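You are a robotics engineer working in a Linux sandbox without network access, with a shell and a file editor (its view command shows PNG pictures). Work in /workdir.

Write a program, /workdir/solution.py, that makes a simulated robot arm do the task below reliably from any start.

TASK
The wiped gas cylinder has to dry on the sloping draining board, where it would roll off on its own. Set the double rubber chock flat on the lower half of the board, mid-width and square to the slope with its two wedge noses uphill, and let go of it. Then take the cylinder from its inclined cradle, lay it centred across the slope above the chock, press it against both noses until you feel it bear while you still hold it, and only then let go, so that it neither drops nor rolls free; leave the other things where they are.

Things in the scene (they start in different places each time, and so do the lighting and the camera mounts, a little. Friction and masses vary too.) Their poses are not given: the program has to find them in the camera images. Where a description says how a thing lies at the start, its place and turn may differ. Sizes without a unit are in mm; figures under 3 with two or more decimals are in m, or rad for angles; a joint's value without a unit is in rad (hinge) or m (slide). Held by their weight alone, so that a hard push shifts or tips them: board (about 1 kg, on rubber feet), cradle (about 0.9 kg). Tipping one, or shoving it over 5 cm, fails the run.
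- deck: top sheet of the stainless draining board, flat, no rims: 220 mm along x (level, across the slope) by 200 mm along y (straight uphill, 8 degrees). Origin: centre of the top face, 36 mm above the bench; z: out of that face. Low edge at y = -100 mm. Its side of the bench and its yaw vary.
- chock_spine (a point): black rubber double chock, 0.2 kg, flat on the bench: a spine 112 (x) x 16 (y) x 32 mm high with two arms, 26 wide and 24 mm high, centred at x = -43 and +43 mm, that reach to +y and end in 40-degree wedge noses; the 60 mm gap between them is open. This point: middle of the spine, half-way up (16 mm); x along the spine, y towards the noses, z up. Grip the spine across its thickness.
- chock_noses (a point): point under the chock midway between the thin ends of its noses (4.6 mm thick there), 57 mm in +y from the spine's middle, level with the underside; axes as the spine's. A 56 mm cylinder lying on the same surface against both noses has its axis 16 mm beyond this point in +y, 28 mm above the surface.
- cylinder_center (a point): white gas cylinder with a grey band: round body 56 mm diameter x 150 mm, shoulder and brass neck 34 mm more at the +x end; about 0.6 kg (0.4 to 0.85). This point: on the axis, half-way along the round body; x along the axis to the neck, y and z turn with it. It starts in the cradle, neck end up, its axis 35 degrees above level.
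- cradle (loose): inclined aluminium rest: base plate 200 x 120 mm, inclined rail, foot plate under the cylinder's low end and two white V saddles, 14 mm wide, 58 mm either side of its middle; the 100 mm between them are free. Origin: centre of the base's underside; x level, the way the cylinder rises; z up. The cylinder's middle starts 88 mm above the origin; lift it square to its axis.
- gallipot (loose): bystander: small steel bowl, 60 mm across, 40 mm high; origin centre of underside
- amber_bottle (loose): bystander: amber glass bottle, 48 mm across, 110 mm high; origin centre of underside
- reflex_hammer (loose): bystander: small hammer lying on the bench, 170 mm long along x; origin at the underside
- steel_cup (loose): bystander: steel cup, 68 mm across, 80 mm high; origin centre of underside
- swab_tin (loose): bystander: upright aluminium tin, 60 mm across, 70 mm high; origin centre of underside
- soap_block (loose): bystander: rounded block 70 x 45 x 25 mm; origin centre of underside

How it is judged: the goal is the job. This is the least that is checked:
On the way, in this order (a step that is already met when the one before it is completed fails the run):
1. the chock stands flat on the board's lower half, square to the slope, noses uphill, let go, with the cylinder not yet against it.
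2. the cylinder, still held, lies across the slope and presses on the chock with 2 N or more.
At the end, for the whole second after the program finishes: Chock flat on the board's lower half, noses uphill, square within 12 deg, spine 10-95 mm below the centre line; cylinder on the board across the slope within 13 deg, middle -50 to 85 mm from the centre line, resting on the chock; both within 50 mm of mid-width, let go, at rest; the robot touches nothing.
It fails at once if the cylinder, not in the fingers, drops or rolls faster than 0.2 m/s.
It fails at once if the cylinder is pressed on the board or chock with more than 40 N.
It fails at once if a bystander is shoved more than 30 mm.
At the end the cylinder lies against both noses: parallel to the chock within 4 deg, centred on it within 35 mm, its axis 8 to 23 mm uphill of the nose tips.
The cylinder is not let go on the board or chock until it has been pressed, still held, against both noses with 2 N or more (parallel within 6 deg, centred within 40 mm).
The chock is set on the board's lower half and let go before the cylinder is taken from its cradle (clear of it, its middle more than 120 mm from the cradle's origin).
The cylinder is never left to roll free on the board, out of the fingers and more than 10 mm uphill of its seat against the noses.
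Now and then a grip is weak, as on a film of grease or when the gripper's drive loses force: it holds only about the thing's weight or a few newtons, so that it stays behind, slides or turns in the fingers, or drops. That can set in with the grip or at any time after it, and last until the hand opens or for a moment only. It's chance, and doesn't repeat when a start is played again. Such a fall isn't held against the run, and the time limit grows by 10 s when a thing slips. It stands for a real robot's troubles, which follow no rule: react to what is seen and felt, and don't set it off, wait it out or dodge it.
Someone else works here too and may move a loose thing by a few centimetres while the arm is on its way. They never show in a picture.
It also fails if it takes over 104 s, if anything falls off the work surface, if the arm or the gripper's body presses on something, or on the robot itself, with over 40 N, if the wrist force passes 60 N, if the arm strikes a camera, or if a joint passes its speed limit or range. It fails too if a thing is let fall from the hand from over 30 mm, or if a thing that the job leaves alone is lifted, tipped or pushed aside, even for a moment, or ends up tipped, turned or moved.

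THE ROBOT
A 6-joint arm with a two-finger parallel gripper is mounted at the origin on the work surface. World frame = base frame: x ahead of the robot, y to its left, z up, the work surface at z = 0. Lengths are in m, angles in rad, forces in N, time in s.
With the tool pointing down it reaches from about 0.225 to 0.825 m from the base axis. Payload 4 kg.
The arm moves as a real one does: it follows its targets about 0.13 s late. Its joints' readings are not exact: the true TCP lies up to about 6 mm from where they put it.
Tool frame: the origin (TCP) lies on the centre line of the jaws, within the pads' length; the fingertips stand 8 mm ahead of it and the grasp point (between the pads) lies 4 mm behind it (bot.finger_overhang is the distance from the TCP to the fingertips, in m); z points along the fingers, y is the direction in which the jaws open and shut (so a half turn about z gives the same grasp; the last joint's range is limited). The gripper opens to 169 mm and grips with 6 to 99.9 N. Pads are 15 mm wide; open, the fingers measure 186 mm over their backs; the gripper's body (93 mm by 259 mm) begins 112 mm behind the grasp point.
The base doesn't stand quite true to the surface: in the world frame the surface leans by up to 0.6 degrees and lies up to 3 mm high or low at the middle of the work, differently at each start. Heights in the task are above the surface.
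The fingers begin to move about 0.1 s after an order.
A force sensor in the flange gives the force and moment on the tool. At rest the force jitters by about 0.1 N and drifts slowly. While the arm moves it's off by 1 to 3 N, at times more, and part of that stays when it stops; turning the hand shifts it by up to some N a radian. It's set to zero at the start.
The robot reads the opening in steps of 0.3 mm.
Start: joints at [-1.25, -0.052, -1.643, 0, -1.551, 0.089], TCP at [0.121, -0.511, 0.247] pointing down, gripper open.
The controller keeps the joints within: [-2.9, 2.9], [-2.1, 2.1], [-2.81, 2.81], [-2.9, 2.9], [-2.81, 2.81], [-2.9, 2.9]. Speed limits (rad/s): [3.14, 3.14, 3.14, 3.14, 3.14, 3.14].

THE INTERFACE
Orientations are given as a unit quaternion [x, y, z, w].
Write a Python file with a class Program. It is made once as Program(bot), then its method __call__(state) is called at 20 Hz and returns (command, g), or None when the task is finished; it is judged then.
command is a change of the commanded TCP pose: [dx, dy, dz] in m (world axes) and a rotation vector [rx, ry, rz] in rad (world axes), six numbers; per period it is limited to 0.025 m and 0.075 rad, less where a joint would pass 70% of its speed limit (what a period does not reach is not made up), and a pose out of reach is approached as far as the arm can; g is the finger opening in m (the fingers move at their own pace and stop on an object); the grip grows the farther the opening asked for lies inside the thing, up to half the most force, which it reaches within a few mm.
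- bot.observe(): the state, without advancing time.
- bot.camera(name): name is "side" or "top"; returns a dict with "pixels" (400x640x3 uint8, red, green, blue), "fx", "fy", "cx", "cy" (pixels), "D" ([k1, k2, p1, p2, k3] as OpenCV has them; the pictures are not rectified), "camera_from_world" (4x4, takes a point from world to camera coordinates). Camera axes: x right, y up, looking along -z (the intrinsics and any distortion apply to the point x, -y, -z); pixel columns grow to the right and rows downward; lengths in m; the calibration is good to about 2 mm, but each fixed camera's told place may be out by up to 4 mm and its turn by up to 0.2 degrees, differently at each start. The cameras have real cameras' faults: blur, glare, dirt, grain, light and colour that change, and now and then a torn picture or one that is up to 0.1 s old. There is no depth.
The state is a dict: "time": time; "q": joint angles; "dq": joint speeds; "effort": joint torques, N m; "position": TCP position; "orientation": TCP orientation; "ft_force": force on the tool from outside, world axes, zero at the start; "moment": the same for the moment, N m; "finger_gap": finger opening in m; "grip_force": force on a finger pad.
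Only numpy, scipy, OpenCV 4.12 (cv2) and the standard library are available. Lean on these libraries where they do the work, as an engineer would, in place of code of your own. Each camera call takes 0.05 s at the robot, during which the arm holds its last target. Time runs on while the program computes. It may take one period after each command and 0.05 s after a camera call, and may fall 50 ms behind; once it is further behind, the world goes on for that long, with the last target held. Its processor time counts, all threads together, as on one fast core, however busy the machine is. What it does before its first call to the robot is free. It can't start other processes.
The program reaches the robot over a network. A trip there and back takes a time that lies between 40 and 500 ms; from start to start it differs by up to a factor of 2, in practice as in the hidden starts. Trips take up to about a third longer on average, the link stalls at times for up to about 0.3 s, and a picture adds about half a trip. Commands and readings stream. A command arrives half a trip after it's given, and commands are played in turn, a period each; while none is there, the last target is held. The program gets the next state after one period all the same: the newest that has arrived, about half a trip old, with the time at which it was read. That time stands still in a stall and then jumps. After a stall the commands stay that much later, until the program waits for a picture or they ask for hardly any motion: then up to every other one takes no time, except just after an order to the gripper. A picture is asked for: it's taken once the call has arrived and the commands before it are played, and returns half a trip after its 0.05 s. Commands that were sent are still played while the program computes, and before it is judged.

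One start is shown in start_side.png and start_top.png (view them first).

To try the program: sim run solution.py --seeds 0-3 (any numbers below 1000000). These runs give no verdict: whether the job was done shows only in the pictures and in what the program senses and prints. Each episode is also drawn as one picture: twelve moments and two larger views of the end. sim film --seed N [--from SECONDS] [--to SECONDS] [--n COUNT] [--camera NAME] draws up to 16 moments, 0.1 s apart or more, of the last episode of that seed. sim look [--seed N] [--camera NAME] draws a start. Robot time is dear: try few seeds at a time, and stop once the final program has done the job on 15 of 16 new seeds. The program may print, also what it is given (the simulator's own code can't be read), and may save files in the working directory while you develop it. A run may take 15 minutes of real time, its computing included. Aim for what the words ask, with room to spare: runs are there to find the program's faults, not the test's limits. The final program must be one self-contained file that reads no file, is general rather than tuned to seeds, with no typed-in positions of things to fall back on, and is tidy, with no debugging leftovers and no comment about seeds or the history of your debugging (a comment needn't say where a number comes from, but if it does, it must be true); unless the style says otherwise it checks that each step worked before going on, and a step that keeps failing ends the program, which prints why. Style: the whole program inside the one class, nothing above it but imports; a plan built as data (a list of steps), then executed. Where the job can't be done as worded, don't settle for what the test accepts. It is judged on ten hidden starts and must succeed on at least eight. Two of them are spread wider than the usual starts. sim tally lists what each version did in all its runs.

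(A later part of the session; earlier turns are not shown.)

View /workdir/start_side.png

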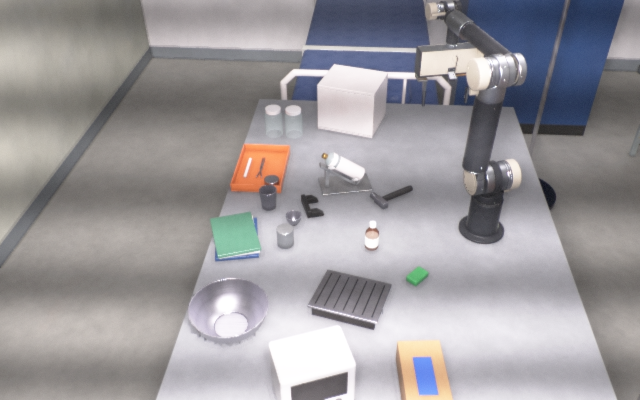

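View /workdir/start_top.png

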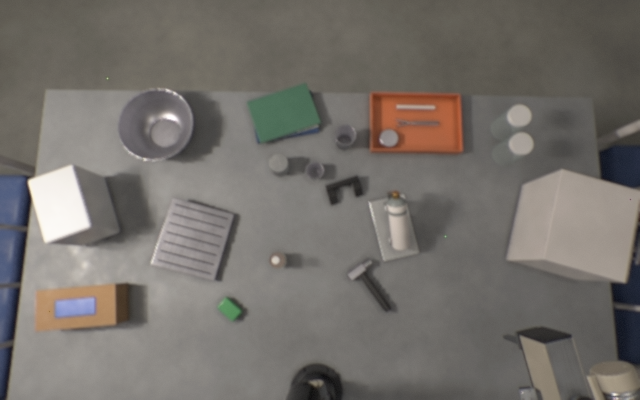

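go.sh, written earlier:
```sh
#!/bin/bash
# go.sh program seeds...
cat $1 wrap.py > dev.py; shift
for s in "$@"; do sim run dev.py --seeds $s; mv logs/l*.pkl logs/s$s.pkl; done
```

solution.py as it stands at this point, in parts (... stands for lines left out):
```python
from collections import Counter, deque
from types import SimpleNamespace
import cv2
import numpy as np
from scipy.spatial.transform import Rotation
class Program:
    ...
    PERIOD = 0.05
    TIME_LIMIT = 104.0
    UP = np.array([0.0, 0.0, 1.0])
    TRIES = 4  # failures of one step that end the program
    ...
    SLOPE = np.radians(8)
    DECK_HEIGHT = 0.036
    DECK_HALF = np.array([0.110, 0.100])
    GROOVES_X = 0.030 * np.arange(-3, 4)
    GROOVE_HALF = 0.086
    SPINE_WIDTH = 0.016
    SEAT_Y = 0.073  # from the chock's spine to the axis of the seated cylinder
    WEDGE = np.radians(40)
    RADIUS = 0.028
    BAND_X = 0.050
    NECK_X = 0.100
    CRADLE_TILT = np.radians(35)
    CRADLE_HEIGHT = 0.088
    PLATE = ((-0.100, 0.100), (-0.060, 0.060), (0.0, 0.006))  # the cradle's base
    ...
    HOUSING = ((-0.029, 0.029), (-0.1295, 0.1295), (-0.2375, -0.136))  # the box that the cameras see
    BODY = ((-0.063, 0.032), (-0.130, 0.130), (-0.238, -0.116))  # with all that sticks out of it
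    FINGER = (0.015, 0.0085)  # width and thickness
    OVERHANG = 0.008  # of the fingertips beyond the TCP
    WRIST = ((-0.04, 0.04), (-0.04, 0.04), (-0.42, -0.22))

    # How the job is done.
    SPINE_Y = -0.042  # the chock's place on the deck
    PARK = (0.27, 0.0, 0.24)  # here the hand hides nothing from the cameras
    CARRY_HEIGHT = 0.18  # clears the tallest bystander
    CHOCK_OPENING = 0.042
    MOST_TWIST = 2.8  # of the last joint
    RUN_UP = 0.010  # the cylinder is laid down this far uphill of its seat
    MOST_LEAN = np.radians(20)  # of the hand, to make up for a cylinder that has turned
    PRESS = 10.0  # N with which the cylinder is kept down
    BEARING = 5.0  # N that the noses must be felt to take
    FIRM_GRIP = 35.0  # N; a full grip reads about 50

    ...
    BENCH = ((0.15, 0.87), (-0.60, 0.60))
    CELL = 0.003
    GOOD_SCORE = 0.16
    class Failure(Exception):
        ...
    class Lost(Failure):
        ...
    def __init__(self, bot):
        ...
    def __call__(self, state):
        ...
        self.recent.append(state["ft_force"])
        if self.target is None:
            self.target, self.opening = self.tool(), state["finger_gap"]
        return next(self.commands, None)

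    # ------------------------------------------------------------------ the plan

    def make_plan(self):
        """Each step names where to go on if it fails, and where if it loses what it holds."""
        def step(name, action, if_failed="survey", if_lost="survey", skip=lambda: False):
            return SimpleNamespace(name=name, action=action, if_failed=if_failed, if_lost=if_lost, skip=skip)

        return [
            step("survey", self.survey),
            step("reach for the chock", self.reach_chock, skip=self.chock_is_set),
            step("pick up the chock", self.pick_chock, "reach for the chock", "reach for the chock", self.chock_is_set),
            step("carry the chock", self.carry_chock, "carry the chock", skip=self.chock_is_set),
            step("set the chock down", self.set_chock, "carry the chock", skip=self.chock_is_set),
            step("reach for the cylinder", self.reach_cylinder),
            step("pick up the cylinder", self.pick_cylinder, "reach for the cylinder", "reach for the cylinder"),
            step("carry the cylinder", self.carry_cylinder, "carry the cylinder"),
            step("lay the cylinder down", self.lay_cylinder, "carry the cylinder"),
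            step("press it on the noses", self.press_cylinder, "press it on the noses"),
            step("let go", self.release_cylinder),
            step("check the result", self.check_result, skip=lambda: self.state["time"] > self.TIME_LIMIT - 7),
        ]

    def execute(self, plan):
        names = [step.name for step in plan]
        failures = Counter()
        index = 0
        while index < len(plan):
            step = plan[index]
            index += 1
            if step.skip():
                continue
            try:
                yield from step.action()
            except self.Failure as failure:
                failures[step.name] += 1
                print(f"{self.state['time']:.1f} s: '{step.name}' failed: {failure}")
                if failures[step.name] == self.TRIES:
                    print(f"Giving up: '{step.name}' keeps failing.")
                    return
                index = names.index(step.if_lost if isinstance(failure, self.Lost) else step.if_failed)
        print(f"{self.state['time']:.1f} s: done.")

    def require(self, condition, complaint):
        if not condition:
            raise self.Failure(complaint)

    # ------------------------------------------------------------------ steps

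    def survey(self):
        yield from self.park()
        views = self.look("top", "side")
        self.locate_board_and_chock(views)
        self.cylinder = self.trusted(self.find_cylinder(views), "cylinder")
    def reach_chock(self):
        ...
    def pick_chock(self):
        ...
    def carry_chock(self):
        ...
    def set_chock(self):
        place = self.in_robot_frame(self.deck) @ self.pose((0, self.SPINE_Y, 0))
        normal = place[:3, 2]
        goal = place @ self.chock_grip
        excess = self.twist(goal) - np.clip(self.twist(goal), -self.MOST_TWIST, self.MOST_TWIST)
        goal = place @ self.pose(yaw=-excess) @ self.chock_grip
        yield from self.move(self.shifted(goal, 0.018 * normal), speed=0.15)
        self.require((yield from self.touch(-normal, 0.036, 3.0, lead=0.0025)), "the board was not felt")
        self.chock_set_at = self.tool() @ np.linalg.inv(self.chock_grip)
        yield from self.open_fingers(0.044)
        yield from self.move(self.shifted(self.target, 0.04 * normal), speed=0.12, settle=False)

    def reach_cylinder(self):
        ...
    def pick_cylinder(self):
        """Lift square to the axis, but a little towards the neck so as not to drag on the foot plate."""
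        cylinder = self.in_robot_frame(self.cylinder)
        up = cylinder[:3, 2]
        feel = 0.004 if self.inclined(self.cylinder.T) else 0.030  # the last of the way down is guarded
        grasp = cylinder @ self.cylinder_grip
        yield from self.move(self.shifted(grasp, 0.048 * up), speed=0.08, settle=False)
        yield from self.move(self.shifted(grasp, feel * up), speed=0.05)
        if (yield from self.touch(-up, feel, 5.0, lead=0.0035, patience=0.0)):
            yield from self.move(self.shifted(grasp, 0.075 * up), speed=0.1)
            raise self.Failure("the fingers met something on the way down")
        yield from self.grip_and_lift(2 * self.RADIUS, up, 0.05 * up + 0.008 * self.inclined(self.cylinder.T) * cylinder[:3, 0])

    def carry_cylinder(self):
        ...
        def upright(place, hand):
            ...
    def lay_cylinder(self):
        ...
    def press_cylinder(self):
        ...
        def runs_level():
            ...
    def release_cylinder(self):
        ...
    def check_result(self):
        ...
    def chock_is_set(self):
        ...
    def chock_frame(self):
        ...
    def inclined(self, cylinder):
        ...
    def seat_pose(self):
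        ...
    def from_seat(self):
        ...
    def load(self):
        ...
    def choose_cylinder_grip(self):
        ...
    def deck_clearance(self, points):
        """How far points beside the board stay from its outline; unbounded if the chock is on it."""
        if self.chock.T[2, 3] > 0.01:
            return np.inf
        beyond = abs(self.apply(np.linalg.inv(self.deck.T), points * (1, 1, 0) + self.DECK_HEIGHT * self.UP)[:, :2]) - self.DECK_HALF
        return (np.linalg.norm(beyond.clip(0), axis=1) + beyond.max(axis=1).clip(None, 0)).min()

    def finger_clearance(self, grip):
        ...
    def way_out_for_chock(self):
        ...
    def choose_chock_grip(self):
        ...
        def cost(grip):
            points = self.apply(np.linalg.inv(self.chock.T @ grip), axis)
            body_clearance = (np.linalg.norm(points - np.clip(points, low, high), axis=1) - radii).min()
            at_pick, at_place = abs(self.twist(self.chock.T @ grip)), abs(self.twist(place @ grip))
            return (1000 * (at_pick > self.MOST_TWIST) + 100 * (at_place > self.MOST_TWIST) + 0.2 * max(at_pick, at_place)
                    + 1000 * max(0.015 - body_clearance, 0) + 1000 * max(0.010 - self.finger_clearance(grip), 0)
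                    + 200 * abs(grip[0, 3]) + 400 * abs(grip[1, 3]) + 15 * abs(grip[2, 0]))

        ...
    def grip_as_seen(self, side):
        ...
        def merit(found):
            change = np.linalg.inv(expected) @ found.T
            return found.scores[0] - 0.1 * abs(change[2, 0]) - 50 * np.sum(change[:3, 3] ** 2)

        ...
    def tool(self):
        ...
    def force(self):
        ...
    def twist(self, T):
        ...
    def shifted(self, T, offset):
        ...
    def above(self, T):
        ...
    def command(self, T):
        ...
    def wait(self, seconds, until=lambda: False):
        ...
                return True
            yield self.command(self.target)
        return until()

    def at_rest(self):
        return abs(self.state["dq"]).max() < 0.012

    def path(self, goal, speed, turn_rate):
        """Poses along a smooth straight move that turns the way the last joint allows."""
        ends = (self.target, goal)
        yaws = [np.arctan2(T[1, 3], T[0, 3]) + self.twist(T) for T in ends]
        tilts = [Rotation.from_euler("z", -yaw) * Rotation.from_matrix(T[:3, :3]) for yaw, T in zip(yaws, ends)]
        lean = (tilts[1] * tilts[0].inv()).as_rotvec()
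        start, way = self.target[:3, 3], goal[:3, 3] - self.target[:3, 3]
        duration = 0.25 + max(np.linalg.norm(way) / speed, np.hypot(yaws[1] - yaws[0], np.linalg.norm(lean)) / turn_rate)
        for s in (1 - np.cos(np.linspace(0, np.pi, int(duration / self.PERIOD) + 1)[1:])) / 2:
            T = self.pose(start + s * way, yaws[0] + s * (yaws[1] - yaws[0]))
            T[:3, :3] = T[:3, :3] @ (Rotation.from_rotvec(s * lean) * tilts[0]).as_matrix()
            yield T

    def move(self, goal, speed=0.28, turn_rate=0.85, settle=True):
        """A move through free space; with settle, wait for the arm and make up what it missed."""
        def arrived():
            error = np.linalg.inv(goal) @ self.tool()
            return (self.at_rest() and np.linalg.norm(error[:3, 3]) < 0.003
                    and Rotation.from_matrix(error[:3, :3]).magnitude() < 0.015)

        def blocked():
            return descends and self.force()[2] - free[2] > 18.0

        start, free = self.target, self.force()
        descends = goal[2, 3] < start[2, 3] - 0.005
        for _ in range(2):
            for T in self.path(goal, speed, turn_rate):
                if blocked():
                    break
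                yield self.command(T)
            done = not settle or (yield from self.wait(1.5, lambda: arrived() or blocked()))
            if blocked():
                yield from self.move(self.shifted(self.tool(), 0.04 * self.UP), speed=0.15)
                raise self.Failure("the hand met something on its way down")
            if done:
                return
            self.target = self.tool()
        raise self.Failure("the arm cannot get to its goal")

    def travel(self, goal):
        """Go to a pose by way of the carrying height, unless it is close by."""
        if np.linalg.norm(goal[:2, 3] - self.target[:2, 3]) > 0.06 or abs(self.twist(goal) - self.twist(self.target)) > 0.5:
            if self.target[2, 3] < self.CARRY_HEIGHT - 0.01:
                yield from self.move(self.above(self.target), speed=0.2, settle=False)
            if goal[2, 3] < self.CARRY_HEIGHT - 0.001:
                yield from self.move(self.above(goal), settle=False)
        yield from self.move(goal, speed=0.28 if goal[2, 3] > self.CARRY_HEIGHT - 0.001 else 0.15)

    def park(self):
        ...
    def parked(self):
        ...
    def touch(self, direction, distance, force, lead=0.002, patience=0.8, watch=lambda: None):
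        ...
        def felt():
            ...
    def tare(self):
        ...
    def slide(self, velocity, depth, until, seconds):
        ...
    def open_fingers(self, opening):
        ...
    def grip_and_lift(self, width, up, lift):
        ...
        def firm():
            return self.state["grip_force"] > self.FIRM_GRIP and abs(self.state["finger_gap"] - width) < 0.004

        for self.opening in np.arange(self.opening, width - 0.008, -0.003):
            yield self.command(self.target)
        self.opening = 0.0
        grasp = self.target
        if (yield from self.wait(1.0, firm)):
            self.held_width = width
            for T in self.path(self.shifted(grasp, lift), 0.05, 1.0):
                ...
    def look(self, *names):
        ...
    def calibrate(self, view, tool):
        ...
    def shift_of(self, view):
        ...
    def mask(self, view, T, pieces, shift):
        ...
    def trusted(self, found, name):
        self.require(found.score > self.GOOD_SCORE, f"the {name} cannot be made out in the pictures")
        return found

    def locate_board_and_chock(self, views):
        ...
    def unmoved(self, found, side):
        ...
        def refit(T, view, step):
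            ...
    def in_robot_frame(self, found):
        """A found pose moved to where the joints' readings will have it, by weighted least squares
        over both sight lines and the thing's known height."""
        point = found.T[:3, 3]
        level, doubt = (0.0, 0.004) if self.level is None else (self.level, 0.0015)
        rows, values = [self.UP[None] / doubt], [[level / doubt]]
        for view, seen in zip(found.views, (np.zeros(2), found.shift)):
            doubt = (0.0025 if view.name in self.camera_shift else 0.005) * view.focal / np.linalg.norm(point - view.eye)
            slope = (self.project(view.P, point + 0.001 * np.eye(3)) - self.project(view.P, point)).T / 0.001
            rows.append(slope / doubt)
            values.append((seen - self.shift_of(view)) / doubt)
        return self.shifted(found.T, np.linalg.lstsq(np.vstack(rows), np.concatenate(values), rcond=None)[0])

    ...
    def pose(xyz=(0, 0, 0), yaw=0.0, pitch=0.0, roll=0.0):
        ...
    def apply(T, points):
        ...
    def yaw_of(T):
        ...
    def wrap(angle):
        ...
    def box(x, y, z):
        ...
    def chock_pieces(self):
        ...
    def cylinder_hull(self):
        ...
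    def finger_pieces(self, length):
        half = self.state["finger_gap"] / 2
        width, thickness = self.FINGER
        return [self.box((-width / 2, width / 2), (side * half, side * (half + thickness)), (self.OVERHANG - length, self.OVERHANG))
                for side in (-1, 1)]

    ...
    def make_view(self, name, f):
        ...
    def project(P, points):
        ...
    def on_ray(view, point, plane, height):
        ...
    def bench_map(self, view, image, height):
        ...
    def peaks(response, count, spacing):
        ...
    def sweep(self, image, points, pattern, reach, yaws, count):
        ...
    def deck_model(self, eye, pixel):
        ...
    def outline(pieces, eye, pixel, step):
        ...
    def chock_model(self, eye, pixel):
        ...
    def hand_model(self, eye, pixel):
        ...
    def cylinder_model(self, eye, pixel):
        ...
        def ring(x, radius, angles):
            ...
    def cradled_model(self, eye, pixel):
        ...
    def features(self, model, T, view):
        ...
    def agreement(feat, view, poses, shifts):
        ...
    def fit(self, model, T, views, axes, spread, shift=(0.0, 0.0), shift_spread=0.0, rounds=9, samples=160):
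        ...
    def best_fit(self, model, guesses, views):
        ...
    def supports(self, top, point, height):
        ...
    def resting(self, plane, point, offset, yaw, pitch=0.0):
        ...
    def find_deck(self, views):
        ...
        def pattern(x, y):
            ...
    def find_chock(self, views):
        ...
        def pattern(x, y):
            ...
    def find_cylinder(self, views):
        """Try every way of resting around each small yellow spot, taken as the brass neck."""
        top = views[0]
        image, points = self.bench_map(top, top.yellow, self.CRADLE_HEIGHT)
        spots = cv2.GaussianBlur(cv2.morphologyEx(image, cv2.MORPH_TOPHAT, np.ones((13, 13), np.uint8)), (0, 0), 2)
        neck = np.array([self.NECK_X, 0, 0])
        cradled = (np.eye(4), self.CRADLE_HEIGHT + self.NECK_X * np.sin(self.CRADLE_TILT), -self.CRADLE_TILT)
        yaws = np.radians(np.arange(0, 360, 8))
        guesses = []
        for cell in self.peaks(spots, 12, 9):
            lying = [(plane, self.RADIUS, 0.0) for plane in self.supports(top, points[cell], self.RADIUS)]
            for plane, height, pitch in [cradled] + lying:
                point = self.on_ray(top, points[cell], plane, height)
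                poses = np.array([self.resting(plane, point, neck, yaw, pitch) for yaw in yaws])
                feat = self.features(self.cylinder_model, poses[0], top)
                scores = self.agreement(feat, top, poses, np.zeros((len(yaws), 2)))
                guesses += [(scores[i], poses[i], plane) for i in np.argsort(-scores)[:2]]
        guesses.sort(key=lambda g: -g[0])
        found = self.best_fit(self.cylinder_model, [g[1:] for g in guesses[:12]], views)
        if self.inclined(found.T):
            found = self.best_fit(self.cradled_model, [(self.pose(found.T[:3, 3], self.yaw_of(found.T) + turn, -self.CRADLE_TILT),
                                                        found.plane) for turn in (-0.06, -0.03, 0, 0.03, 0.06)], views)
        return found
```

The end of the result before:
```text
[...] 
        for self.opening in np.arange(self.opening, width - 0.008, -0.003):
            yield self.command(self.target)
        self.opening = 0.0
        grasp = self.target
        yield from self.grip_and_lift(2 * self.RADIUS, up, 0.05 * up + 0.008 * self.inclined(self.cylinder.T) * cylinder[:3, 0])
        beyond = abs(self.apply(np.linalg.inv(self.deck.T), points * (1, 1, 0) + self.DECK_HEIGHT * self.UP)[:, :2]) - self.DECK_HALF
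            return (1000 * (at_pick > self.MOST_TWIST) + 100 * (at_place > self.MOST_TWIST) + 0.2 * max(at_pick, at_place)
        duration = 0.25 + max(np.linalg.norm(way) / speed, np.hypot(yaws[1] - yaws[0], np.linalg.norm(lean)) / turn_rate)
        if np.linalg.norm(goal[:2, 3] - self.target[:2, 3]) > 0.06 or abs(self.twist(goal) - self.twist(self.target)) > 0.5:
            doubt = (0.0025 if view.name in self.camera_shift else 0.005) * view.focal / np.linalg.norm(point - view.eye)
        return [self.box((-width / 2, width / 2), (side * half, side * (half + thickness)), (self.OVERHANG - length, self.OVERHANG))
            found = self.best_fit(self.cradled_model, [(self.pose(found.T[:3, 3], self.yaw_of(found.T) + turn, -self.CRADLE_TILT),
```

```bash
cd /workdir; python3 - <<'E'
s=open('solution.py').read()
def rep(a,b,new):
    global s
    i=s.index(a); j=s.index(b,i); s=s[:i]+new+s[j:]
def sub(a,b):
    global s
    assert s.count(a)==1,a
    s=s.replace(a,b)
rep("    def make_plan","    def require",'''    def make_plan(self):
        """`again` names the step to go back to after a first, second, ... failure (the last name
        holds from then on), and `lost` the one to go back to when the thing held is lost."""
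        def step(name, action, again=("survey",), lost="survey", skip=lambda: False):
            return SimpleNamespace(name=name, action=action, again=again, lost=lost, skip=skip)

        return [
            step("survey", self.survey),
            step("reach chock", self.reach_chock, skip=self.chock_is_set),
            step("pick up chock", self.pick_chock, ("reach chock", "survey"), "reach chock", self.chock_is_set),
            step("carry chock", self.carry_chock, ("carry chock",), skip=self.chock_is_set),
            step("set chock down", self.set_chock, ("carry chock",), skip=self.chock_is_set),
            step("reach cylinder", self.reach_cylinder),
            step("pick up cylinder", self.pick_cylinder, ("reach cylinder", "survey"), "reach cylinder"),
            step("carry cylinder", self.carry_cylinder, ("carry cylinder",)),
            step("lay cylinder down", self.lay_cylinder, ("carry cylinder",)),
            step("press on noses", self.press_cylinder, ("press on noses", "press on noses", "carry cylinder")),
            step("let go", self.release_cylinder),
            step("check result", self.check_result, skip=self.short_of_time),
        ]

    def execute(self, plan):
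        names = [step.name for step in plan]
        failures = Counter()
        index = 0
        while index < len(plan):
            step = plan[index]
            index += 1
            if step.skip():
                continue
            try:
                yield from step.action()
            except self.Failure as failure:
                failures[step.name] += 1
                print(f"{self.state['time']:.1f} s: '{step.name}' failed: {failure}")
                if failures[step.name] == self.TRIES:
                    print(f"Giving up: '{step.name}' keeps failing.")
                    return
                again = step.again[:failures[step.name]][-1]
                index = names.index(step.lost if isinstance(failure, self.Lost) else again)
        print(f"{self.state['time']:.1f} s: done.")

    def short_of_time(self):
        return self.state["time"] > self.TIME_LIMIT - 7

''')
sub('''        up = cylinder[:3, 2]
        feel = 0.004 if self.inclined(self.cylinder.T) else 0.030  # the last of the way down is guarded
''','''        neckward, up = cylinder[:3, 0], cylinder[:3, 2]
        feel, lift = (0.004, 0.05 * up + 0.008 * neckward) if self.inclined(cylinder) else (0.030, 0.05 * up)
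''')
sub("0.05 * up + 0.008 * self.inclined(self.cylinder.T) * cylinder[:3, 0])","lift)")
sub('''        beyond = abs(self.apply(np.linalg.inv(self.deck.T), points * (1, 1, 0) + self.DECK_HEIGHT * self.UP)[:, :2]) - self.DECK_HALF
''','''        local = self.apply(np.linalg.inv(self.deck.T), points * (1, 1, 0) + self.DECK_HEIGHT * self.UP)
        beyond = abs(local[:, :2]) - self.DECK_HALF
''')
sub('''(at_place > self.MOST_TWIST) + 0.2 * max(at_pick, at_place)
''','''(at_place > self.MOST_TWIST)
''')
sub("+ 15 * abs(grip[2, 0]))","+ 15 * abs(grip[2, 0]) + 0.2 * max(at_pick, at_place))")
sub('''        duration = 0.25 + max(np.linalg.norm(way) / speed, np.hypot(yaws[1] - yaws[0], np.linalg.norm(lean)) / turn_rate)
''','''        turn = np.hypot(yaws[1] - yaws[0], np.linalg.norm(lean))
        duration = 0.25 + max(np.linalg.norm(way) / speed, turn / self.TURN_RATE)
''')
sub("def path(self, goal, speed, turn_rate)","def path(self, goal, speed)");sub("speed=0.28, turn_rate=0.85,","speed=0.28,");sub("self.path(goal, speed, turn_rate)","self.path(goal, speed)");sub("lift), 0.05, 1.0)","lift), 0.05)")
sub("    MOST_TWIST","    TURN_RATE = 0.85  # rad/s, mean\n    MOST_TWIST")
sub('''        if np.linalg.norm(goal[:2, 3] - self.target[:2, 3]) > 0.06 or abs(self.twist(goal) - self.twist(self.target)) > 0.5:
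''','''        far = np.linalg.norm(goal[:2, 3] - self.target[:2, 3]) > 0.06
        if far or abs(self.twist(goal) - self.twist(self.target)) > 0.5:
''')
sub('''            doubt = (0.0025 if view.name in self.camera_shift else 0.005) * view.focal / np.linalg.norm(point - view.eye)
''','''            pixel = np.linalg.norm(point - view.eye) / view.focal
            doubt = (0.0025 if view.name in self.camera_shift else 0.005) / pixel
''')
rep("        return [self.box((-width / 2","\n    # ------",'''        heights = (self.OVERHANG - length, self.OVERHANG)
        return [self.box((-width / 2, width / 2), (side * half, side * (half + thickness)), heights)
                for side in (-1, 1)]
''')
rep("            found = self.best_fit(self.cradled_model","        return found",'''            guesses = [(self.pose(found.T[:3, 3], self.yaw_of(found.T) + turn, -self.CRADLE_TILT), found.plane)
                       for turn in (-0.06, -0.03, 0, 0.03, 0.06)]
            found = self.best_fit(self.cradled_model, guesses, views)
''')
sub('''        start, free = self.target, self.force()
        descends = goal[2, 3] < start[2, 3] - 0.005
''','''        free = self.force()
        descends = goal[2, 3] < self.target[2, 3] - 0.005
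''')
open('solution.py','w').write(s)
E
awk 'length>120' solution.py; ./go.sh solution.py 100 101 102 103 104 105 106 107 | grep -v '1 run\|printed'
```

```text
                    + 200 * abs(grip[0, 3]) + 400 * abs(grip[1, 3]) + 15 * abs(grip[2, 0]) + 0.2 * max(at_pick, at_place))
seed 100: ran (55.09 s, 1.39 s of it while the program computed)
  peaks (forces smoothed over 0.04 s; joint_speed as a share of its limit): {'wrist_N': 21.24, 'joint_speed': 0.61}
    The noses bore 14 N.
    Chock on the board: x 3 mm, y -56 mm, 1.2 deg. Cylinder from its seat: x 3 mm, y 2 mm, -0.7 deg.
    53.5 s: done.
seed 100 drawn, picture: /workdir/pics/film_47_100.png
seed 101: ran (61.18 s, 1.32 s of it while the program computed)
  peaks (forces smoothed over 0.04 s; joint_speed as a share of its limit): {'wrist_N': 21.17, 'joint_speed': 0.71}
    The noses bore 16 N.
    Chock on the board: x -1 mm, y -51 mm, -0.2 deg. Cylinder from its seat: x -1 mm, y -1 mm, -0.2 deg.
    59.6 s: done.
seed 101 drawn, picture: /workdir/pics/film_48_101.png
seed 102: ran (74.13 s, 2.05 s of it while the program computed)
  peaks (forces smoothed over 0.04 s; joint_speed as a share of its limit): {'wrist_N': 18.02, 'joint_speed': 0.53}; upsets: ['chock was moved 26 mm at 3.5 s']
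    5.8 s: 'reach chock' failed: the chock has been moved
    The noses bore 13 N.
    Chock on the board: x 1 mm, y -55 mm, 1.4 deg. Cylinder from its seat: x 4 mm, y 1 mm, -0.1 deg.
    72.5 s: done.
seed 102 drawn, picture: /workdir/pics/film_49_102.png
seed 103: ran (69.43 s, 1.98 s of it while the program computed)
  peaks (forces smoothed over 0.04 s; joint_speed as a share of its limit): {'wrist_N': 15.68, 'joint_speed': 0.59}; upsets: ['chock was moved 18 mm at 3.5 s']
    5.7 s: 'reach chock' failed: the chock has been moved
    The noses bore 19 N.
    Chock on the board: x 1 mm, y -38 mm, 0.0 deg. Cylinder from its seat: x -2 mm, y -2 mm, -0.5 deg.
    67.9 s: done.
seed 103 drawn, picture: /workdir/pics/film_50_103.png
seed 104: ran (58.83 s, 1.4 s of it while the program computed)
  peaks (forces smoothed over 0.04 s; joint_speed as a share of its limit): {'wrist_N': 16.8, 'joint_speed': 0.44}
    The noses bore 16 N.
    Chock on the board: x -2 mm, y -53 mm, 2.1 deg. Cylinder from its seat: x 4 mm, y 3 mm, -0.9 deg.
    57.3 s: done.
seed 104 drawn, picture: /workdir/pics/film_51_104.png
seed 105: ran (92.58 s, 2.98 s of it while the program computed)
  peaks (forces smoothed over 0.04 s; joint_speed as a share of its limit): {'wrist_N': 17.79, 'joint_speed': 0.47}; upsets: ['chock was moved 29 mm at 3.3 s']
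    5.3 s: 'reach chock' failed: the chock has been moved
    33.3 s: 'reach cylinder' failed: the chock does not stand where it should
    The noses bore 14 N.
    Chock on the board: x -2 mm, y -23 mm, 1.5 deg. Cylinder from its seat: x 2 mm, y 4 mm, -1.2 deg.
    91.0 s: done.
seed 105 drawn, picture: /workdir/pics/film_52_105.png
seed 106: ran (60.97 s, 1.3 s of it while the program computed)
  peaks (forces smoothed over 0.04 s; joint_speed as a share of its limit): {'wrist_N': 14.67, 'joint_speed': 0.42}
    The noses bore 20 N.
    Chock on the board: x -1 mm, y -46 mm, -1.0 deg. Cylinder from its seat: x -1 mm, y -2 mm, 0.9 deg.
    59.4 s: done.
seed 106 drawn, picture: /workdir/pics/film_53_106.png
seed 107: ran (59.47 s, 1.42 s of it while the program computed)
  peaks (forces smoothed over 0.04 s; joint_speed as a share of its limit): {'wrist_N': 18.97, 'joint_speed': 0.47}
    The noses bore 15 N.
    Chock on the board: x -2 mm, y -53 mm, 0.9 deg. Cylinder from its seat: x 2 mm, y 1 mm, -0.7 deg.
    57.9 s: done.
seed 107 drawn, picture: /workdir/pics/film_54_107.png
```

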